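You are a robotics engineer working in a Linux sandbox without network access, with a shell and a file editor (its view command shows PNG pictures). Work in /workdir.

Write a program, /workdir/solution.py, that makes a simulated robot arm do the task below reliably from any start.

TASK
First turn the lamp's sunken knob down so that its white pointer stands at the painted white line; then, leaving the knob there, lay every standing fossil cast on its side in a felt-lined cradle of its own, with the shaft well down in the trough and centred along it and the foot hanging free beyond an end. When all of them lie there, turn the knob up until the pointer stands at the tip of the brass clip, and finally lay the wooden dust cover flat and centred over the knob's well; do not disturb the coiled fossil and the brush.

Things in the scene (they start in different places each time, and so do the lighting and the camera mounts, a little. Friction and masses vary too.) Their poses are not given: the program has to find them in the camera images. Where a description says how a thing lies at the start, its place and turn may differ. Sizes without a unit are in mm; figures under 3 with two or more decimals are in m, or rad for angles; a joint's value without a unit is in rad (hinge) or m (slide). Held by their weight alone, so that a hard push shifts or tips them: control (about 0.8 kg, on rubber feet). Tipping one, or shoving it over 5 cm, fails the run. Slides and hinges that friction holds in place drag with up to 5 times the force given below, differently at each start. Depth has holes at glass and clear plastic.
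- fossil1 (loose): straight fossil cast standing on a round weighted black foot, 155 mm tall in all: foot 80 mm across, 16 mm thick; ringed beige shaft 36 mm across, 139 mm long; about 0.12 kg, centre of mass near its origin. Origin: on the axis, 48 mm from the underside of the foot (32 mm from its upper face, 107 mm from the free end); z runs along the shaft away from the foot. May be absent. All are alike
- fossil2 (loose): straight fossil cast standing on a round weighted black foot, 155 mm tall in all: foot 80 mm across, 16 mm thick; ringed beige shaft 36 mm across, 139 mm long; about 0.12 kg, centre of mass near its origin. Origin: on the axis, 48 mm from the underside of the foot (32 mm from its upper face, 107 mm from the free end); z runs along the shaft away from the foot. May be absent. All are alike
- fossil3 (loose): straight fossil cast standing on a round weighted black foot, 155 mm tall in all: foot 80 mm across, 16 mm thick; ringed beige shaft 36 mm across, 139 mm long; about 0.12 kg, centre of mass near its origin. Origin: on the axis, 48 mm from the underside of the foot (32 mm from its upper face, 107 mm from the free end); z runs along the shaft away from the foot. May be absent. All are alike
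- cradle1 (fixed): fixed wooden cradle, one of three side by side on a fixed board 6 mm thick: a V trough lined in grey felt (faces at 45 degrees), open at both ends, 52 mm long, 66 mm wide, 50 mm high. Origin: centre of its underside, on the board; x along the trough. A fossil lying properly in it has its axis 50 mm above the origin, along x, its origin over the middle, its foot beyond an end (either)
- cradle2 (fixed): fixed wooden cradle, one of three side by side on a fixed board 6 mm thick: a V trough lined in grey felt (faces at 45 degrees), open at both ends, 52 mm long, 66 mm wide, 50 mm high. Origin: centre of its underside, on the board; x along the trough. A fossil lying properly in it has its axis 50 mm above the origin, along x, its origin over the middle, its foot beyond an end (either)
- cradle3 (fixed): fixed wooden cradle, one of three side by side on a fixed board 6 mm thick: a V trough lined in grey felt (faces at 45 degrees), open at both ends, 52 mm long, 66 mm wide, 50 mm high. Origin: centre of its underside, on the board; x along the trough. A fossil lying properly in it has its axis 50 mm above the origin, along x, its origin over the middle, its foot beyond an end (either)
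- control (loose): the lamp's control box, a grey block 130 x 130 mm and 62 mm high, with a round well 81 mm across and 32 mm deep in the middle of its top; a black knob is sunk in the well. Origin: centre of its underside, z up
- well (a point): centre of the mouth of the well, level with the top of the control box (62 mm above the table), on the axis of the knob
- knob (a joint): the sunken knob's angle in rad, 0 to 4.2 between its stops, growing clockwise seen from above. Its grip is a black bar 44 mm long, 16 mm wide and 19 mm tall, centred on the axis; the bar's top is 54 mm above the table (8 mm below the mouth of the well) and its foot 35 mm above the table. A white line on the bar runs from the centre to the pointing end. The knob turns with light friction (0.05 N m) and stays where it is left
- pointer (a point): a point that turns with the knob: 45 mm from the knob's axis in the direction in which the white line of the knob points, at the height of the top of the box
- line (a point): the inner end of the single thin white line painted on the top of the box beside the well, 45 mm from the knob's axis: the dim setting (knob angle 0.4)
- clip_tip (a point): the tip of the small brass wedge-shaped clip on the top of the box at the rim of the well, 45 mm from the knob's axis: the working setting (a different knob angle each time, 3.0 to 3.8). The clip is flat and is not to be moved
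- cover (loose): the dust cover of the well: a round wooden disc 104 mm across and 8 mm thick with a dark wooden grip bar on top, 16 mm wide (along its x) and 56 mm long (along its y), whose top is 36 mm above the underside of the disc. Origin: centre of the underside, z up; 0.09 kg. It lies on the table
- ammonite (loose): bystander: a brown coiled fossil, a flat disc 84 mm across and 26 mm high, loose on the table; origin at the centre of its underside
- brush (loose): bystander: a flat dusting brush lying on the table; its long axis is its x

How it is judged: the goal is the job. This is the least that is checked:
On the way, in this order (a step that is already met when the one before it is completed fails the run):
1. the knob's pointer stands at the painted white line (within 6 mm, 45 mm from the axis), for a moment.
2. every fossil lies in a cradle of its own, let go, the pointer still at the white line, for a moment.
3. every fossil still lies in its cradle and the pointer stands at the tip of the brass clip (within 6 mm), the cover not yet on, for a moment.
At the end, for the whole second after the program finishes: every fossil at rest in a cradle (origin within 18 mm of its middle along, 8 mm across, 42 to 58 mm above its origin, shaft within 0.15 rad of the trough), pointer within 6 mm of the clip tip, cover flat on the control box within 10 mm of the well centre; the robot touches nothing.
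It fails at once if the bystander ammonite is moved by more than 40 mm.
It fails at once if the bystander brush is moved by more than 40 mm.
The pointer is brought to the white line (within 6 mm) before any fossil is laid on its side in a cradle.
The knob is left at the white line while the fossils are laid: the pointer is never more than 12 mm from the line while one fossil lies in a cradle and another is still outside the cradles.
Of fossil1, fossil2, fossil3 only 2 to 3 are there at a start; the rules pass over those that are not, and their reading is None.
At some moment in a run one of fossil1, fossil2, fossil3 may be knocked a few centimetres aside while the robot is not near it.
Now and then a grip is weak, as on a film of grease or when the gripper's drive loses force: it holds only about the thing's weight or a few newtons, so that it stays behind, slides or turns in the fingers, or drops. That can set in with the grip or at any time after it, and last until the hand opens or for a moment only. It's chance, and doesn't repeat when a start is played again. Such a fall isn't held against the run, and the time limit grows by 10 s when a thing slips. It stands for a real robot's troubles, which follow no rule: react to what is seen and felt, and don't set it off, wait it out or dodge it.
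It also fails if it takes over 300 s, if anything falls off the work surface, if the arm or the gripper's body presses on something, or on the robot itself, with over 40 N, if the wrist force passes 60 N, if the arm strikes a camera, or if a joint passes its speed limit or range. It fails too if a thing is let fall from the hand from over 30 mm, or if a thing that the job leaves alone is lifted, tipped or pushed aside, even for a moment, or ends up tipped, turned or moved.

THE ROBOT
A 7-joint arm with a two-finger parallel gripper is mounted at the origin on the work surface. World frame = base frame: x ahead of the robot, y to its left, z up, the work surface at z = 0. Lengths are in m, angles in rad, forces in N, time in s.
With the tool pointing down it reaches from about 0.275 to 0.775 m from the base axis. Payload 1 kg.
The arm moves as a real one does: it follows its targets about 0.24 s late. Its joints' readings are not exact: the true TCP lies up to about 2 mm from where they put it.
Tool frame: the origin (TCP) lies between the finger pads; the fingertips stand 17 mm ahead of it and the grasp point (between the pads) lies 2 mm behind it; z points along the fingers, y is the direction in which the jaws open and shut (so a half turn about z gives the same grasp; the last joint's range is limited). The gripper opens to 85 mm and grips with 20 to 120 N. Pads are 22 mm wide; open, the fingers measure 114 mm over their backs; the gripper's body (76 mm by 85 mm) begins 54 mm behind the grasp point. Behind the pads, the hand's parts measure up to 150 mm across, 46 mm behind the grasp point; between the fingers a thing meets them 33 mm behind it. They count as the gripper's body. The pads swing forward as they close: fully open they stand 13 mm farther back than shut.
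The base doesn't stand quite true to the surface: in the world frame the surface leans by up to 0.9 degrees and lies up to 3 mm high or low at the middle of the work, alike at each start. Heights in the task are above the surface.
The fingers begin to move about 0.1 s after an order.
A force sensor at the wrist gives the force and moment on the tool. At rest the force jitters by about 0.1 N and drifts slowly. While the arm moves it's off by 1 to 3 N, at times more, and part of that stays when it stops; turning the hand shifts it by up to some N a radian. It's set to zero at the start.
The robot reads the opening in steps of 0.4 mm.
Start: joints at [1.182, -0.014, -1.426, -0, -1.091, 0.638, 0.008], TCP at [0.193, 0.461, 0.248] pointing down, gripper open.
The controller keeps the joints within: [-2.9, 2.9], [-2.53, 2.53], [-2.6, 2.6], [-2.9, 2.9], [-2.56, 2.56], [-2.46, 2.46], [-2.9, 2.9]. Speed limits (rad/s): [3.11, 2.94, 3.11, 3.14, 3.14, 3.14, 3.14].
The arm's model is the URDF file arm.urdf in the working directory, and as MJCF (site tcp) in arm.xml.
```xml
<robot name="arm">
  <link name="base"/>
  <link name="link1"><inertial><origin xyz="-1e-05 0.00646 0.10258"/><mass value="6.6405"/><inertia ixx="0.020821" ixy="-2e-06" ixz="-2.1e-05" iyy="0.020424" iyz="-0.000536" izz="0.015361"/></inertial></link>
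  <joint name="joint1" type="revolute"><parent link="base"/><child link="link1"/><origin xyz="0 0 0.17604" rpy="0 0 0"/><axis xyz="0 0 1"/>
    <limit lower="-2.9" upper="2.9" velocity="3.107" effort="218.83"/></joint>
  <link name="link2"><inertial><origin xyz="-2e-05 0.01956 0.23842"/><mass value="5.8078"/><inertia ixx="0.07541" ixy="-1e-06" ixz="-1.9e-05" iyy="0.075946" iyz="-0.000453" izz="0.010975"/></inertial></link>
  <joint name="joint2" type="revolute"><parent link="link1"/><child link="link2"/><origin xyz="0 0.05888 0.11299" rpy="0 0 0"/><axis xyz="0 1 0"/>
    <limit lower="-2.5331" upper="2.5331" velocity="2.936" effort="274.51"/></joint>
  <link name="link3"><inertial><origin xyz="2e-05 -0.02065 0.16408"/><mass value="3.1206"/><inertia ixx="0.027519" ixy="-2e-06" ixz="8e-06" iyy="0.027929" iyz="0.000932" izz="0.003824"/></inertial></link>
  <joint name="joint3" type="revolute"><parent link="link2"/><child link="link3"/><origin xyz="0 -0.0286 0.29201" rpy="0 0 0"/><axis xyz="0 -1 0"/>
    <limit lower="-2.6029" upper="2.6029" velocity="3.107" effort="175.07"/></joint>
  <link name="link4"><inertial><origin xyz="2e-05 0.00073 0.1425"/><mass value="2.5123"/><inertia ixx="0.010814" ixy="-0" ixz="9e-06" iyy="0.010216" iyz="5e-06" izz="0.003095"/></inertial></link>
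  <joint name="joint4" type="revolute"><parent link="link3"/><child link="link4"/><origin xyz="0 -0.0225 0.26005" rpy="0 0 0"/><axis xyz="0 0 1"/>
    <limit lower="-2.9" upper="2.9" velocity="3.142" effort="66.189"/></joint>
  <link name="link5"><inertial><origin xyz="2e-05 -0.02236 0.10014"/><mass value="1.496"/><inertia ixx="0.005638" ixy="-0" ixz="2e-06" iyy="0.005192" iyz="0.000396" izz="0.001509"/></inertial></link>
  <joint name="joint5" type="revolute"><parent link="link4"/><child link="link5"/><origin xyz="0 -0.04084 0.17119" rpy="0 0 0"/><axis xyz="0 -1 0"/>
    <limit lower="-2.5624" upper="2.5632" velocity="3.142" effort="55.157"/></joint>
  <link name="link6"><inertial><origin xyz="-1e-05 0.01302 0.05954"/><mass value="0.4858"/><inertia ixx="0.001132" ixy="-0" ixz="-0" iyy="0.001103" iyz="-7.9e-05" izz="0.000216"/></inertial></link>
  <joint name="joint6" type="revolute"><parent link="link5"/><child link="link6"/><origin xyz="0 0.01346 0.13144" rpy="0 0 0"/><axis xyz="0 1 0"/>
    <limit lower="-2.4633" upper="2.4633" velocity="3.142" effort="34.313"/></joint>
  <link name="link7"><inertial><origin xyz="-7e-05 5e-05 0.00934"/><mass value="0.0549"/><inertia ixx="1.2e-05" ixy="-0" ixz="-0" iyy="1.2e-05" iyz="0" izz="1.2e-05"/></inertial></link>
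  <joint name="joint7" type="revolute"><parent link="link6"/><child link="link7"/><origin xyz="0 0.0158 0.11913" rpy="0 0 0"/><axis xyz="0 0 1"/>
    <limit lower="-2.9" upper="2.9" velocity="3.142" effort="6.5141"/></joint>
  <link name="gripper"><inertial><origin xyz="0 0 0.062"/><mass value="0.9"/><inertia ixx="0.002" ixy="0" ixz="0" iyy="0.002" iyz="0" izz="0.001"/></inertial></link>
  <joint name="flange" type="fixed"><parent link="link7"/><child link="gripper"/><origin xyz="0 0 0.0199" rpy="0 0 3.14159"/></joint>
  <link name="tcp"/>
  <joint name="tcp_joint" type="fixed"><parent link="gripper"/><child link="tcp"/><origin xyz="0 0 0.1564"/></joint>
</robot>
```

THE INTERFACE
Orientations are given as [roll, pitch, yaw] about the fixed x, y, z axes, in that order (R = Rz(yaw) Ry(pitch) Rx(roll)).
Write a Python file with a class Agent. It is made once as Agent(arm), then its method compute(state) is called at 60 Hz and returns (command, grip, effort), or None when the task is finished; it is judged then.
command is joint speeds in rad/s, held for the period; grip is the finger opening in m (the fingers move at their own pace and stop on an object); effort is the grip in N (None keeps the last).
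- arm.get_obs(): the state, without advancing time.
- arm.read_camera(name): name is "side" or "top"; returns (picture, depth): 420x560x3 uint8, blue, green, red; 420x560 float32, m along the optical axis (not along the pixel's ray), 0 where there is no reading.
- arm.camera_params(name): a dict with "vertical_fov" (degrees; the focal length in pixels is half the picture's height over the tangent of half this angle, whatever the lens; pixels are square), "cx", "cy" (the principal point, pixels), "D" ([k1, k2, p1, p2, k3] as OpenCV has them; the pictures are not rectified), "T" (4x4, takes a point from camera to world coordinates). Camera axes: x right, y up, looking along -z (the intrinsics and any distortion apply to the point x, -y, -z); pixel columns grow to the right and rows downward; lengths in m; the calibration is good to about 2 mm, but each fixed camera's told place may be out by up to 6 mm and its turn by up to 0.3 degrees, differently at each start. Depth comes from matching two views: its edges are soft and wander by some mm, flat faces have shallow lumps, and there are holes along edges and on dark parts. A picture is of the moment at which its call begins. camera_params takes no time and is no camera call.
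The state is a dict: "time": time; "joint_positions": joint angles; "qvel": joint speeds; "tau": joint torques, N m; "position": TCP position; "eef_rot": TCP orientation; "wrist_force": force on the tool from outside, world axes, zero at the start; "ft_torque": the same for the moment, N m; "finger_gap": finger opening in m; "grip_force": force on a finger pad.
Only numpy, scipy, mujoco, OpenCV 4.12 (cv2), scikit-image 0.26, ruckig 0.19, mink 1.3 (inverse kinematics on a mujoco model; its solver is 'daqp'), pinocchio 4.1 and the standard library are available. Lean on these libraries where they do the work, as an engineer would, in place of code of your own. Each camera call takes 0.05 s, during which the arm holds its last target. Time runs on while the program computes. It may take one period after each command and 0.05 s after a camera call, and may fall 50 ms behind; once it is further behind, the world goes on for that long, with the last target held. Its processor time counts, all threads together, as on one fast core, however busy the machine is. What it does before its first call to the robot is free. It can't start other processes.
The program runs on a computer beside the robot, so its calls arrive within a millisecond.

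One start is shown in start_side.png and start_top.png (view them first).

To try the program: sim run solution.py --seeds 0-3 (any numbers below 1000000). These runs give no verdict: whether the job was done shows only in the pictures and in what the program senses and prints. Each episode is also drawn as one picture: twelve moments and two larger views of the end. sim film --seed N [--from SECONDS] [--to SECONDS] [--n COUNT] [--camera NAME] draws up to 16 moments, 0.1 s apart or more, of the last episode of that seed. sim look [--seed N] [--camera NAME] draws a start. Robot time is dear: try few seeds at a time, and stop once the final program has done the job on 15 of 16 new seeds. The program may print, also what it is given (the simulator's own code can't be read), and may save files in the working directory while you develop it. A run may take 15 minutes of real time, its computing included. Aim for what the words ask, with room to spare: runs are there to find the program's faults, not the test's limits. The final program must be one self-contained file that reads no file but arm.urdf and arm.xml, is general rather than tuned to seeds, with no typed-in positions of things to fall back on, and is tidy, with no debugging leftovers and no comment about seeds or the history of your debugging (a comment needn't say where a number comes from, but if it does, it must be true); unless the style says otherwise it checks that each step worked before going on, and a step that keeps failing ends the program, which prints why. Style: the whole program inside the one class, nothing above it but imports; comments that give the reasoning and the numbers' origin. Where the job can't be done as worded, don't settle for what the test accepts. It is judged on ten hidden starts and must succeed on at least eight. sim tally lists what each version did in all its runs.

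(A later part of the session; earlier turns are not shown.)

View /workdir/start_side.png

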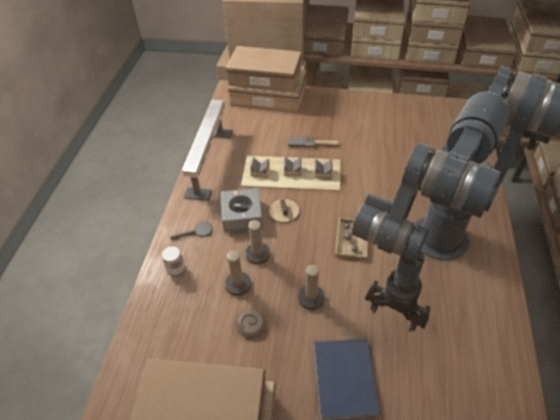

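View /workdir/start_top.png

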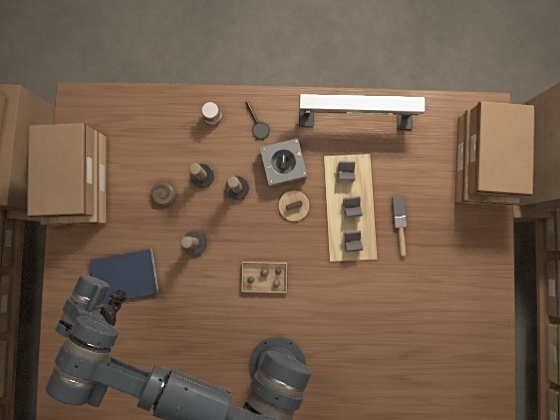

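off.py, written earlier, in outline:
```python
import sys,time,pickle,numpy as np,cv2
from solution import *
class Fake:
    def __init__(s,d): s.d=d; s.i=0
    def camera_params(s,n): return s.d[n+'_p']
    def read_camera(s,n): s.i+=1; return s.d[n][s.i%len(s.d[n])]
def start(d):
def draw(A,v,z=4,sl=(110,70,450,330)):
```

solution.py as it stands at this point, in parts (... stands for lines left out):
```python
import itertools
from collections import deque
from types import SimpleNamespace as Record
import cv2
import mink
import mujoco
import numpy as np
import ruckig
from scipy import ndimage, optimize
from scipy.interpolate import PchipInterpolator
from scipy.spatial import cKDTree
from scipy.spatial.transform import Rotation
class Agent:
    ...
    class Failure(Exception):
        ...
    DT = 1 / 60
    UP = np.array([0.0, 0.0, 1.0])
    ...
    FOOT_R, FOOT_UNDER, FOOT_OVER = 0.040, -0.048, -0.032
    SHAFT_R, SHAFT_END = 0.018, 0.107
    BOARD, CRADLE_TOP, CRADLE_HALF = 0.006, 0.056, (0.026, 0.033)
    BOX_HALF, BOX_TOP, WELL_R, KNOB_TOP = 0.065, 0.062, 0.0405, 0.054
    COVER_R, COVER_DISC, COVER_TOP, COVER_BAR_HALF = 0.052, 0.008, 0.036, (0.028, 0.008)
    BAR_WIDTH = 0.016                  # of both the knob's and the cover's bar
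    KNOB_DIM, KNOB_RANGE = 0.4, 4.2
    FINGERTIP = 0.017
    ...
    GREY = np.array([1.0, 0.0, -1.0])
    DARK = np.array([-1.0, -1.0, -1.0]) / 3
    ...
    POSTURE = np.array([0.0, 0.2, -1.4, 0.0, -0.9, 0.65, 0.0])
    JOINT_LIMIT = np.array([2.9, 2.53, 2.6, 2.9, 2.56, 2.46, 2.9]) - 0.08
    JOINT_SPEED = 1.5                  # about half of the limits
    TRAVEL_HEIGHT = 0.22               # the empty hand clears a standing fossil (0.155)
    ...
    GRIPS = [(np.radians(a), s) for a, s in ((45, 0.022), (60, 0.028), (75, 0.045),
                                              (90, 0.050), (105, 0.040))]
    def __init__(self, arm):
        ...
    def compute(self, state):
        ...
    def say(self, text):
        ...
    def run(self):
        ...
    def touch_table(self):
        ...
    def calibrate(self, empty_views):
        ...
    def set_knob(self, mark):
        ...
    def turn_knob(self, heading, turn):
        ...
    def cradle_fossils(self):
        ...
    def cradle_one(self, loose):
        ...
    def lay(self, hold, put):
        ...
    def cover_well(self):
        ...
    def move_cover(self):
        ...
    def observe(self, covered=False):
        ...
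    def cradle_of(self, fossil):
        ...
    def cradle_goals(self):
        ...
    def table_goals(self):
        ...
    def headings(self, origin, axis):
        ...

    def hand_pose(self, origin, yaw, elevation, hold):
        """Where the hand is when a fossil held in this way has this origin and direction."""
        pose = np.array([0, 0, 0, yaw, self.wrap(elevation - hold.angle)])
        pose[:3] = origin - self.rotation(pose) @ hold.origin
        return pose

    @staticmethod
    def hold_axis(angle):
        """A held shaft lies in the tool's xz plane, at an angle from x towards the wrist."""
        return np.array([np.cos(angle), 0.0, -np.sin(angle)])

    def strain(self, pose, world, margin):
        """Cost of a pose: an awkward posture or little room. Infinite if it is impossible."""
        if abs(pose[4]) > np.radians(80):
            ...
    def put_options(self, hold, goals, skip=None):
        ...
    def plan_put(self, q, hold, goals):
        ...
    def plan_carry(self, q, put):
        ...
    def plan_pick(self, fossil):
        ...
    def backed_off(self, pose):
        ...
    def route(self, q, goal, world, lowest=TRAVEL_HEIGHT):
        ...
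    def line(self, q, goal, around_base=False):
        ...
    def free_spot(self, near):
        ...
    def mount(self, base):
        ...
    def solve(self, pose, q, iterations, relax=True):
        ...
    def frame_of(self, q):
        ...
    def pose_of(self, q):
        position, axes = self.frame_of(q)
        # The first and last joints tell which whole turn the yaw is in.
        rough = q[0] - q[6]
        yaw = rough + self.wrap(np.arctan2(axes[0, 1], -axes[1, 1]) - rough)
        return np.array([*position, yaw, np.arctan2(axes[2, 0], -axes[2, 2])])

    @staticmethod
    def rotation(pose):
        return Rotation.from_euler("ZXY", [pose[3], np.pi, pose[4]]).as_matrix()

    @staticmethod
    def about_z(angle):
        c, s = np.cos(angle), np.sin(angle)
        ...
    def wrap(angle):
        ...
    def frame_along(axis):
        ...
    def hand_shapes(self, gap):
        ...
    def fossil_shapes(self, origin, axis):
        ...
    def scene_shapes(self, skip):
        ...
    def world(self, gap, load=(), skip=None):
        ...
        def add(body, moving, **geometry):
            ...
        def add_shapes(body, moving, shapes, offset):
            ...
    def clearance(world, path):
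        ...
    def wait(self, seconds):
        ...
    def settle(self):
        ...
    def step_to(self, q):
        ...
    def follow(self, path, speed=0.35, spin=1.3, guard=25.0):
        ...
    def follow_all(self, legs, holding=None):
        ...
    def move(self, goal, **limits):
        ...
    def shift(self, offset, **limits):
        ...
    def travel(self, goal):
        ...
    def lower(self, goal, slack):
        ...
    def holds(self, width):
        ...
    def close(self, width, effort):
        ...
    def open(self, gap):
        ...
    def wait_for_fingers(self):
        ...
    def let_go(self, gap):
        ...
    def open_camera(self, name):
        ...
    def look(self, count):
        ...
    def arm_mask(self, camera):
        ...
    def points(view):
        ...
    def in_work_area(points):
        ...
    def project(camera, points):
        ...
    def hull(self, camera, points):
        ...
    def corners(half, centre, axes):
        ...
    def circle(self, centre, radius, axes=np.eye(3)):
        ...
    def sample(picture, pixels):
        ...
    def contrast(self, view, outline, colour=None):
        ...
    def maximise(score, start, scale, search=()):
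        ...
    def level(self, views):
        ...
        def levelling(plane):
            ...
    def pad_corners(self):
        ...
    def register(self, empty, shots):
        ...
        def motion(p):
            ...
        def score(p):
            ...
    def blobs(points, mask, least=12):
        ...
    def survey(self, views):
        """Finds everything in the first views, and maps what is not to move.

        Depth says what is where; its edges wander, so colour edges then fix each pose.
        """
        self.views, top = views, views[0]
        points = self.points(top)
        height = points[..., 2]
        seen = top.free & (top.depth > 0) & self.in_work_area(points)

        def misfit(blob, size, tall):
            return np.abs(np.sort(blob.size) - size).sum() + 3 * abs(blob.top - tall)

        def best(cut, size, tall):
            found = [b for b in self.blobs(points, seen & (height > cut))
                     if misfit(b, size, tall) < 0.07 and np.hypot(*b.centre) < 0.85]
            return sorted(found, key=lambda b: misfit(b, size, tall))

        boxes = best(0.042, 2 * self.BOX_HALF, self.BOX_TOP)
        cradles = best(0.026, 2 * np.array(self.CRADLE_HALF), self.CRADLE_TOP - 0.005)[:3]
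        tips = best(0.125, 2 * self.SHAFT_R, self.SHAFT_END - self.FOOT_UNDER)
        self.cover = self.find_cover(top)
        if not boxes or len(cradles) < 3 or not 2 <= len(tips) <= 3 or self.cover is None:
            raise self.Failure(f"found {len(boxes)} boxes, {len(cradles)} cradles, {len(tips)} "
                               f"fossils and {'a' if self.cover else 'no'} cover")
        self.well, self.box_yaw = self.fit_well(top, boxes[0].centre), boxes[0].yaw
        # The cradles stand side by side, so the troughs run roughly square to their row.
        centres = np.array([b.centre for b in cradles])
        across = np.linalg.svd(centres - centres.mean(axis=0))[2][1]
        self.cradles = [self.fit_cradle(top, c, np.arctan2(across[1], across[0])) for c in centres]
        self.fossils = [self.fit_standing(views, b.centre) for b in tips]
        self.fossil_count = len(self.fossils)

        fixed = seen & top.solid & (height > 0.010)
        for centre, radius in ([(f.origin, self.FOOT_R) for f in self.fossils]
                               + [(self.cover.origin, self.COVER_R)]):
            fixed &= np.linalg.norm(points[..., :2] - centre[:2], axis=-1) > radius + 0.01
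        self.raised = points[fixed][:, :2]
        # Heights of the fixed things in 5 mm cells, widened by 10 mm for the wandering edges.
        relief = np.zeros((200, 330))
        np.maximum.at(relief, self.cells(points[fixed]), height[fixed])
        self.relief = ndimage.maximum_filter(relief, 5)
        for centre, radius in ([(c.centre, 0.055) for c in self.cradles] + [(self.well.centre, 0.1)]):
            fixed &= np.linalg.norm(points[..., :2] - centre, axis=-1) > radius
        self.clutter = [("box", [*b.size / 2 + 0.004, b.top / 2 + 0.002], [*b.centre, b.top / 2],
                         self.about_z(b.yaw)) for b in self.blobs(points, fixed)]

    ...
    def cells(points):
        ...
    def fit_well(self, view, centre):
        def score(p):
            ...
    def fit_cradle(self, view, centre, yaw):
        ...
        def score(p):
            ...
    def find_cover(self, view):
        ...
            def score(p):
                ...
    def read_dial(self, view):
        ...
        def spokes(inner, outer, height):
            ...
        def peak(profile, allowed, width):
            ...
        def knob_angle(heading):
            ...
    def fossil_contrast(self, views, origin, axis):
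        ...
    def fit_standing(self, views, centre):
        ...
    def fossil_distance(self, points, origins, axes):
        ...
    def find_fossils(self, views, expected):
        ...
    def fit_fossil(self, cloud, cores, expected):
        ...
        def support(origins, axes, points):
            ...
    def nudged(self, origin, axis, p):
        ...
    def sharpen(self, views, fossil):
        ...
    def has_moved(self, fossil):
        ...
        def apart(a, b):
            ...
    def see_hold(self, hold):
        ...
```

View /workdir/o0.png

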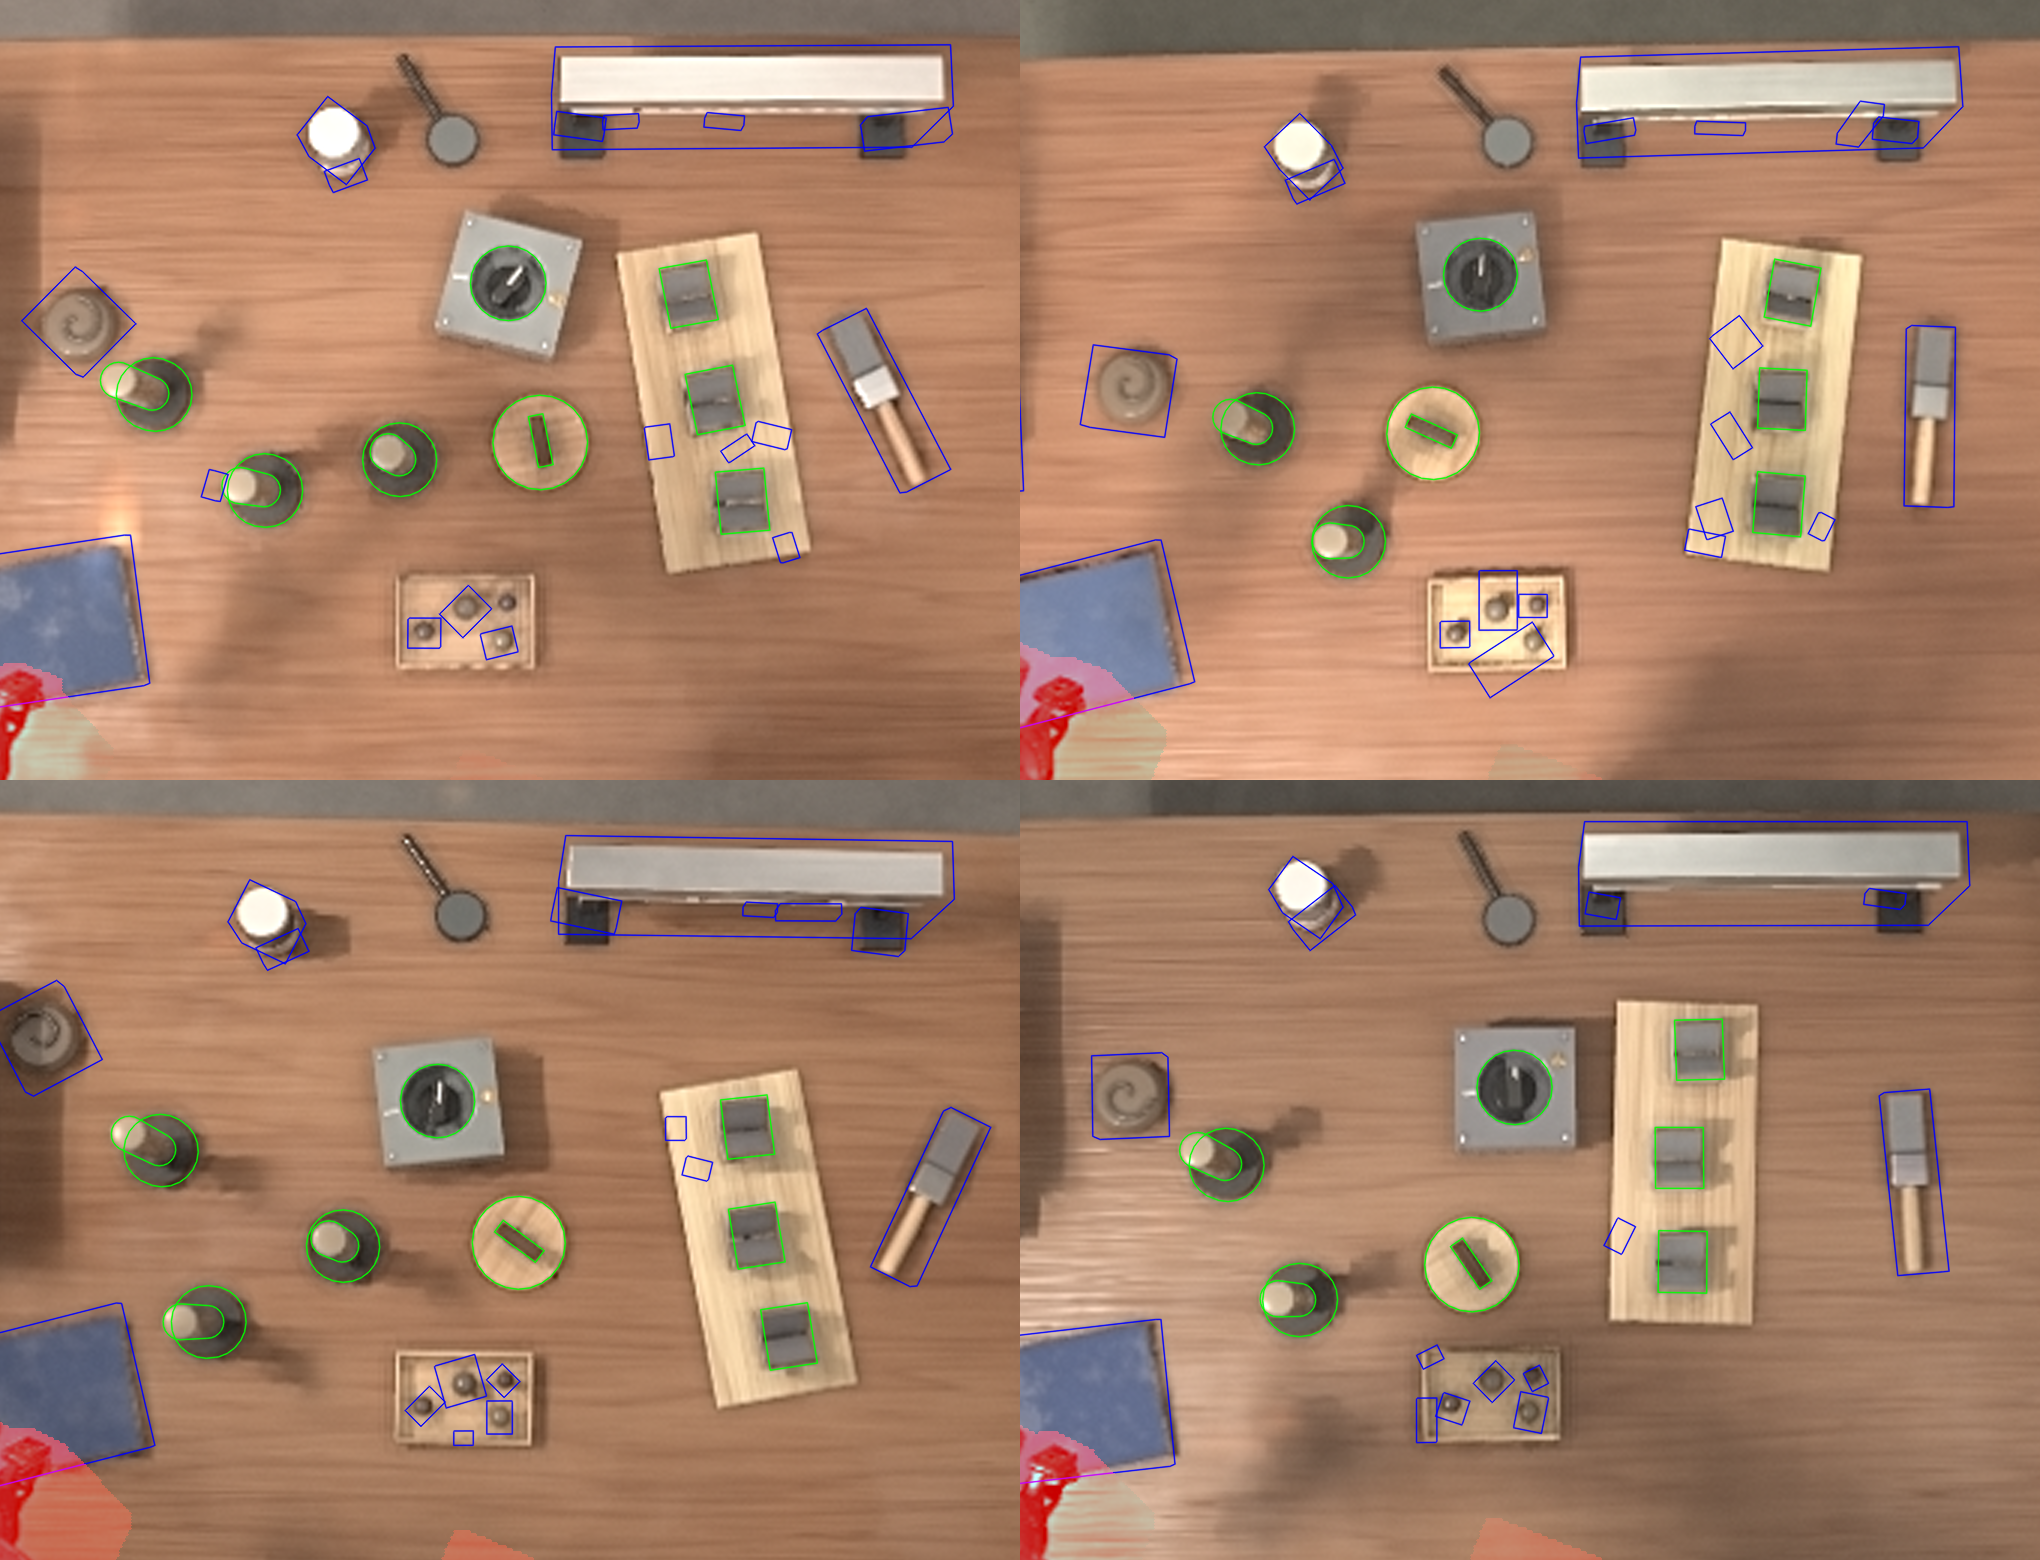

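```bash
cd /workdir; python3 - <<'E'
s=open('solution.py').read()
a=s.index("        fixed = seen & top.solid & (height > 0.010)"); b=s.index("    @staticmethod\n    def cells")
s=s[:a]+'''        self.map_fixed_things(views)

    def map_fixed_things(self, views):
        """A height map of all but the fossils and the cover, and boxes around the clutter."""
        def outside(points, circles):
            return np.all([np.linalg.norm(points[..., :2] - centre[:2], axis=-1) > radius
                           for centre, radius in circles], axis=0)

        loose = ([(f.origin, self.FOOT_R + 0.025) for f in self.fossils]
                 + [(self.cover.origin, self.COVER_R + 0.01)])
        modelled = [(c.centre, 0.085) for c in self.cradles] + [(self.well.centre, 0.105)]
        relief = np.zeros((200, 330))
        for view in views:
            points = self.points(view)
            fixed = view.free & view.solid & self.in_work_area(points) & (points[..., 2] > 0.010)
            # The box and the cradles count even where a loose thing stands close by.
            fixed[fixed] = outside(points[fixed], loose) | self.on_box(points[fixed])
            np.maximum.at(relief, self.cells(points[fixed]), points[fixed][:, 2])
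            if view is views[0]:
                self.raised = points[fixed][:, :2]
                fixed[fixed] = outside(points[fixed], modelled)
                self.clutter = [("box", [*b.size / 2 + 0.004, b.top / 2 + 0.002],
                                 [*b.centre, b.top / 2], self.about_z(b.yaw))
                                for b in self.blobs(points, fixed)]
        # The cells are 5 mm wide; two more all round allow for depth's wandering edges.
        self.relief = ndimage.maximum_filter(relief, 5)

    def on_box(self, points):
        local = (points - [*self.well.centre, 0]) @ self.about_z(self.box_yaw)
        return np.all(local * np.sign(local) < [self.BOX_HALF + 0.008] * 2 + [self.BOX_TOP + 0.01], axis=1)

'''+s[b:]
s=s.replace("self.fossil_count = len(self.fossils)\n\n        self.map","self.fossil_count = len(self.fossils)\n        self.map").replace("local * np.sign(local)","np.abs(local)").replace("The box and the cradles count even","The box counts even")
open('solution.py','w').write(s)
E
cat > off2.py <<'E'
from off import *
S=[pickle.load(open(f'data/t1_{i}.pkl','rb')) for i in range(1,12)]
A,v0=start(S[0]); shots=[]
for d in S[2::2]:
    A.arm.d=d; A.state=d['obs']; shots.append((A.look(2),A.pad_corners()))
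for i in (0,1):
    P=v0[i].camera.pose.copy()
    for sel in ([0],[1],[2],[3],[4],[0,2,3]):
        v0[i].camera.pose=P.copy()
        t=time.process_time()
        try: A.register(v0[i],[(shots[k][0][i],shots[k][1]) for k in sel])
        except A.Failure as e: print(e)
print(time.process_time()-t)
A.survey(v0)
print(A.well.centre,A.fit_well(v0[1],A.well.centre).centre)
for f in A.fossils: print(f.origin.round(4),A.fit_standing(v0[1:],f.origin[:2]).origin.round(4))
A.sharpen=lambda v,f:f
for f in A.find_fossils(v0,[]): print(f.origin.round(4),f.axis.round(3))
rows=[]
for i in (0,1):
  r=[]
  for v,pads in shots:
    im=cv2.resize(np.clip(v[i].picture*1.3,0,255).astype(np.uint8),None,fx=5,fy=5,interpolation=cv2.INTER_CUBIC)
    for p in pads: cv2.polylines(im,[((A.hull(v[i].camera,p)+.5)*80-8).astype(np.int32)],True,(0,255,0),1,cv2.LINE_AA,4)
    r.append(cv2.getRectSubPix(im,(340,340),tuple(A.project(v[i].camera,np.mean(pads,(0,1))[None])[0]*5)))
  rows.append(np.hstack(r))
rows.append(np.hstack([draw(A,v,z=2,sl=(70,70,495,420)) for v in v0]))
cv2.imwrite('a.png',np.vstack(rows))
E
export OMP_NUM_THREADS=1 OPENBLAS_NUM_THREADS=1; python3 off2.py; python3 off.py | cut -c1-200
```

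View /workdir/a.png

```text
[ 28.2 s] top camera corrected by [-1.2  1.6 -1.6] mm, mm, mrad 253
[ 28.2 s] top camera corrected by [ 26.1 -16.2 -12.7] mm, mm, mrad 82
the top camera does not see the fingers
[ 28.2 s] top camera corrected by [ 0.4  1.4 -0.4] mm, mm, mrad 192
[ 28.2 s] top camera corrected by [-3.9  5.3  1.2] mm, mm, mrad 247
[ 28.2 s] top camera corrected by [-4.1 -3.3 -5.3] mm, mm, mrad 143
[ 28.2 s] top camera corrected by [-2.3  3.2 -5.3] mm, mm, mrad 679
[ 28.2 s] side camera corrected by [  2.4   6.3 -23.2] mm, mm, mrad 166
[ 28.2 s] side camera corrected by [5.7 8.3 7.5] mm, mm, mrad 176
[ 28.2 s] side camera corrected by [ 14.9   1.7 -24.3] mm, mm, mrad 100
the side camera does not see the fingers
[ 28.2 s] side camera corrected by [ 2.7 20.7  5. ] mm, mm, mrad 169
the side camera does not see the fingers
[ 28.2 s] side camera corrected by [   5.8  -29.6 -662.9] mm, mm, mrad 97
the side camera does not see the fingers
[ 28.2 s] side camera corrected by [4.1 6.2 5.8] mm, mm, mrad 402
0.07623477999999984
[0.65448388 0.00721561] [0.65244989 0.01063759]
[0.5445 0.3993 0.048 ] [0.5368 0.4018 0.048 ]
[0.4375 0.2763 0.048 ] [0.4316 0.2762 0.048 ]
[0.4694 0.1286 0.048 ] [0.4662 0.1264 0.048 ]
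[0.4296 0.2744 0.0469] [-0.045  0.001  0.999]
[0.5441 0.4018 0.0631] [0.017 0.077 0.997]
[0.4637 0.1266 0.047 ] [-0.007  0.002  1.   ]
0 t 0.35 0.21 ptr 2.510 clip 3.728 line-box 0.142 cover 1182 3 [np.float64(13.8), np.float64(0.0), np.float64(0.1)] [0.56 0.22] 16
1 t 0.37 0.14 ptr 2.218 clip 3.370 line-box 0.152 cover 1259 2 [np.float64(0.0), np.float64(0.1)] [ 0.46 -0.01] 19
2 t 0.42 0.26 ptr 2.353 clip 3.685 line-box 0.128 cover 1309 3 [np.float64(11.9), np.float64(0.3), np.float64(11.7)] [0.26 0.28] 20
3 t 0.45 0.13 ptr 2.156 clip 3.102 line-box 0.129 cover 1362 2 [np.float64(0.2), np.float64(0.1)] [0.5 0.2] 17
4 t 0.36 0.18 ptr 2.353 clip 3.391 line-box 0.099 cover 1213 2 [np.float64(0.1), np.float64(11.7)] [ 0.25 -0.29] 17
5 t 0.37 0.20 ptr 2.450 clip 3.572 line-box 0.145 cover 1557 2 [np.float64(11.6), np.float64(13.6)] [0.39 0.2 ] 17
6 t 0.40 0.20 ptr 1.911 clip 3.675 line-box 0.160 cover 1507 2 [np.float64(13.3), np.float64(13.0)] [0.49 0.17] 21
7 t 0.38 0.19 ptr 2.344 clip 3.667 line-box 0.071 cover 1446 3 [np.float64(0.2), np.float64(0.1), np.float64(0.1)] [0.57 0.2 ] 16
8 t 0.42 0.27 ptr 2.000 clip 3.160 line-box 0.095 cover 1265 3 [np.float64(15.5), np.float64(14.0), np.float64(0.1)] [ 0.46 -0.06] 16
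9 t 0.43 0.18 ptr 2.534 clip 3.299 line-box 0.187 cover 1280 2 [np.float64(0.1), np.float64(12.4)] [0.53 0.24] 21
10 t 0.49 0.24 ptr 2.148 clip 3.056 line-box 0.164 cover 1145 3 [np.float64(0.1), np.float64(15.9), np.float64(0.0)] [ 0.46 -0.01] 17
11 t 0.43 0.19 ptr 1.963 clip 3.707 line-box 0.091 cover 1509 2 [np.float64(17.5), np.float64(0.1)] [0.38 0.23] 18
12 t 0.44 0.27 ptr 2.508 clip 3.079 line-box 0.115 cover 1195 3 [np.float64(13.3), np.float64(0.1), np.float64(0.0)] [0.46 0.05] 17
13 t 0.51 0.23 ptr 2.098 clip 3.287 line-box 0.165 cover 1124 3 [np.float64(10.5), np.float64(0.1), np.float64(0.1)] [0.43 0.11] 17
14 t 0.40 0.13 ptr 2.021 clip 3.038 line-box 0.169 cover 1092 2 [np.float64(0.1), np.float64(0.2)] [0.45 0.16] 16
15 t 0.33 0.18 ptr 2.460 clip 3.591 line-box 0.158 cover 1200 3 [np.float64(0.1), np.float64(0.0), np.float64(0.0)] [0.46 0.05] 15
```

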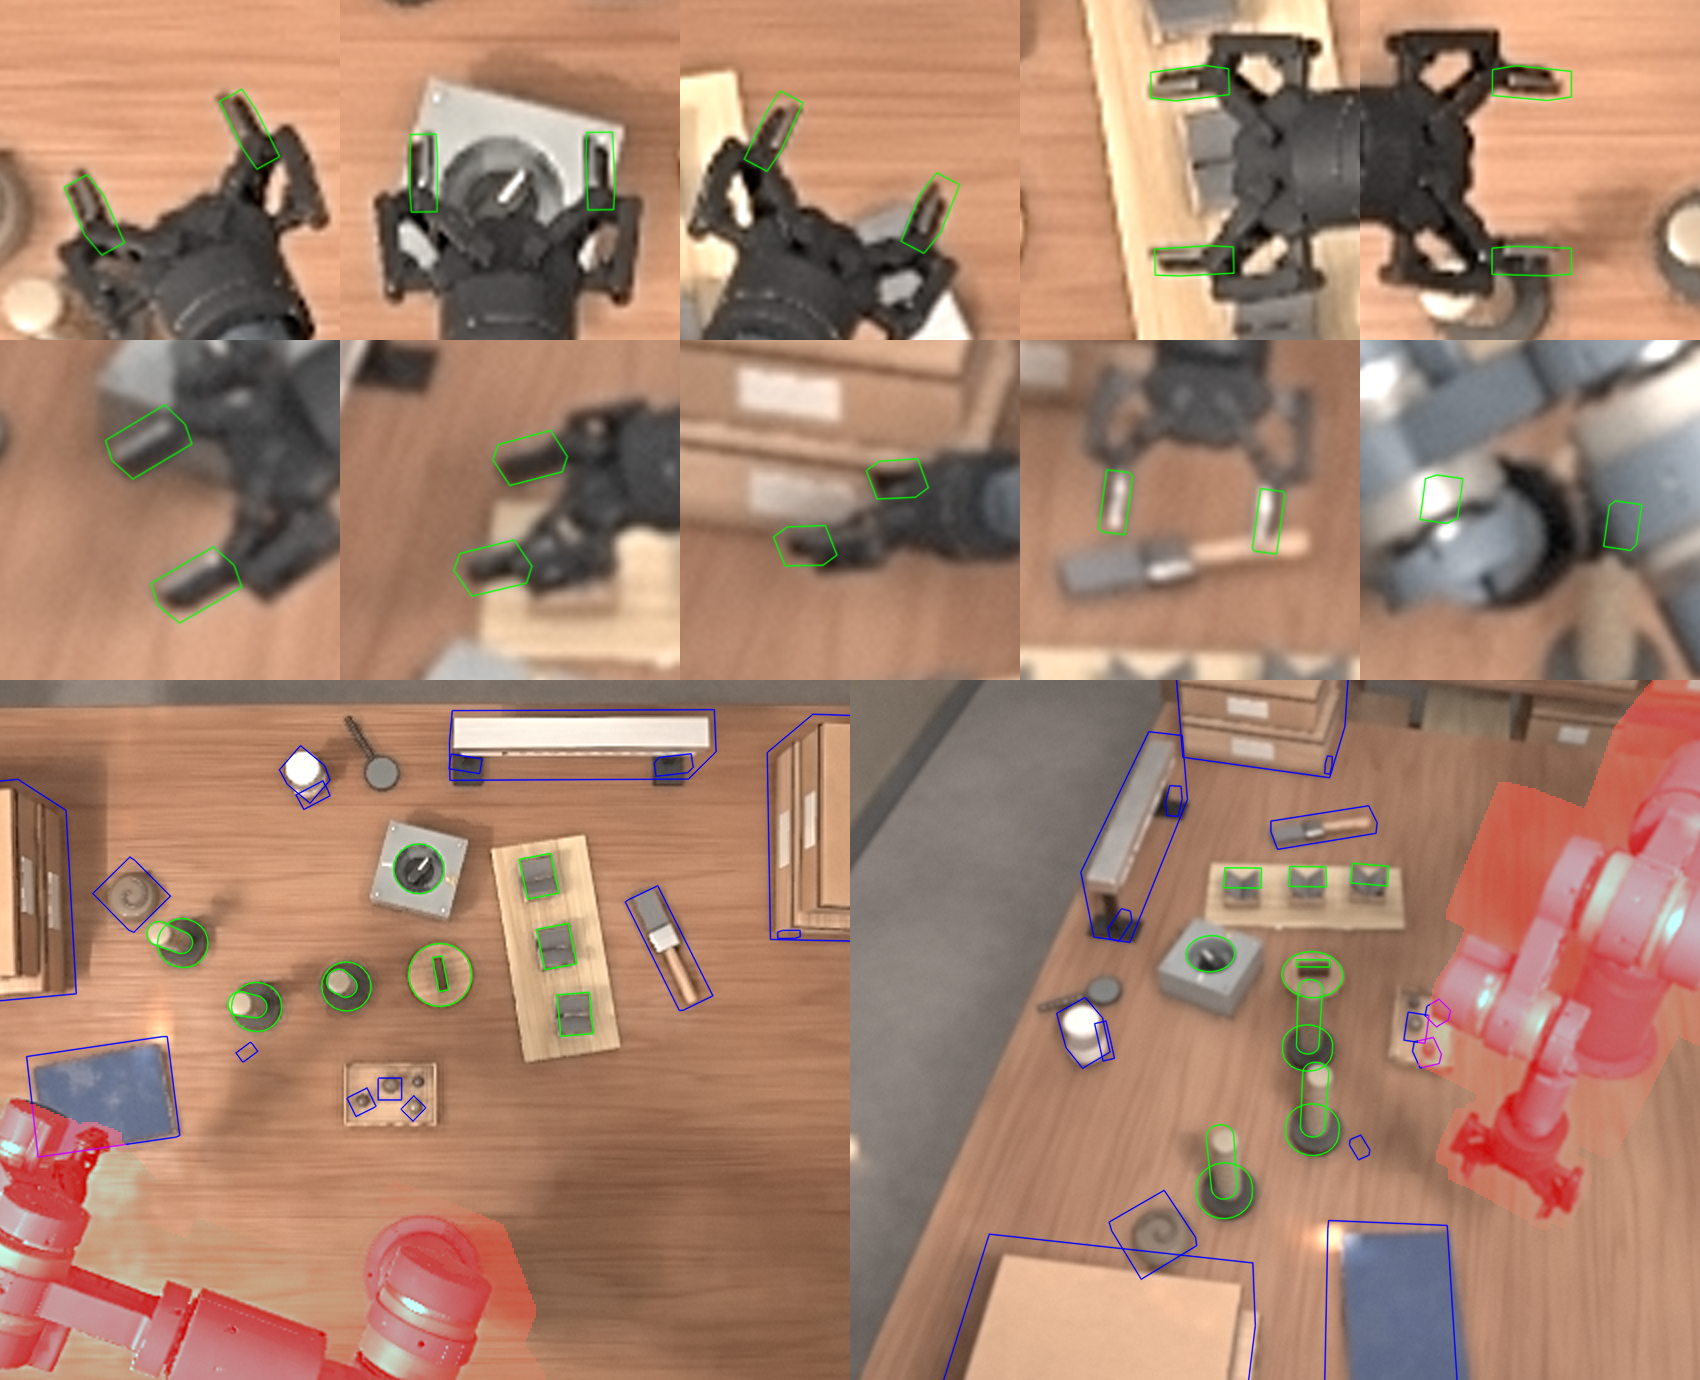

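```bash
cd /workdir; cat > off3.py <<'E'
from off import *
S=[pickle.load(open(f'data/t1_{i}.pkl','rb')) for i in range(1,12)]
A,v0=start(S[0]); e=v0[0]
for d in S[1:]:
    A.arm.d=d; A.state=d['obs']; v=A.look(2)[0]; p,R=A.frame_of(d['obs']['joint_positions'])
    y,z=np.meshgrid(np.arange(0,.09,.002),np.arange(-.12,.0,.002)); out=[]
    for mode in (0,1):
        if mode==0: B=-e.picture@A.GREY; I=-v.picture@A.GREY; f=np.clip(I/np.maximum(B,1),.2,.6); ok=B>.55*np.median(B[e.free])
        else: B=e.picture[...,2]; I=v.picture[...,2]; f=np.clip(I/np.maximum(B,1),.38,.62); ok=B>.7*np.median(B[e.free])
        im=np.dstack([f,ok]).astype(np.float32); c=[]; os=np.arange(-.015,.015,.00025)
        for o in os:
            a,b=[A.sample(im,A.project(v.camera,p+(s*y+o)[...,None]*R[:,1]+z[...,None]*R[:,2])) for s in (1,-1)]
            w=a[...,1]*b[...,1]; c.append((w*(a[...,0]-b[...,0])**2).sum()/w.sum())
        out+=[round(os[np.argmin(c)]*1000,2),round(min(c)/np.median(c),2),round(w.mean(),2)]
    print(p.round(2),R[:2,1].round(2),*out)
E
python3 off3.py
```

```text
[0.62 0.3  0.25] [ 0.48 -0.88] 0.75 0.08 0.83 2.25 0.53 0.85
[0.62 0.3  0.25] [ 0.48 -0.88] 1.75 0.03 0.83 4.25 0.39 0.85
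[0.65 0.   0.25] [ 0. -1.] -0.5 0.0 0.3 0.75 0.25 0.75
[0.65 0.   0.25] [ 0. -1.] 0.75 0.06 0.3 0.75 0.25 0.75
[ 0.62 -0.3   0.25] [-0.48 -0.88] 0.5 0.04 0.67 0.75 0.19 0.99
[ 0.62 -0.3   0.25] [-0.48 -0.88] 0.25 0.08 0.67 0.75 0.23 0.99
[ 0.5  -0.15  0.25] [-1. -0.] -2.5 0.03 0.53 -3.5 0.18 0.97
[ 0.5  -0.15  0.25] [-1. -0.] -2.75 0.08 0.53 -3.75 0.31 0.97
[0.5  0.2  0.25] [-1. -0.] -4.25 0.06 0.76 -4.25 0.11 0.87
[0.5  0.2  0.25] [-1. -0.] -4.0 0.07 0.76 -4.25 0.15 0.87
```

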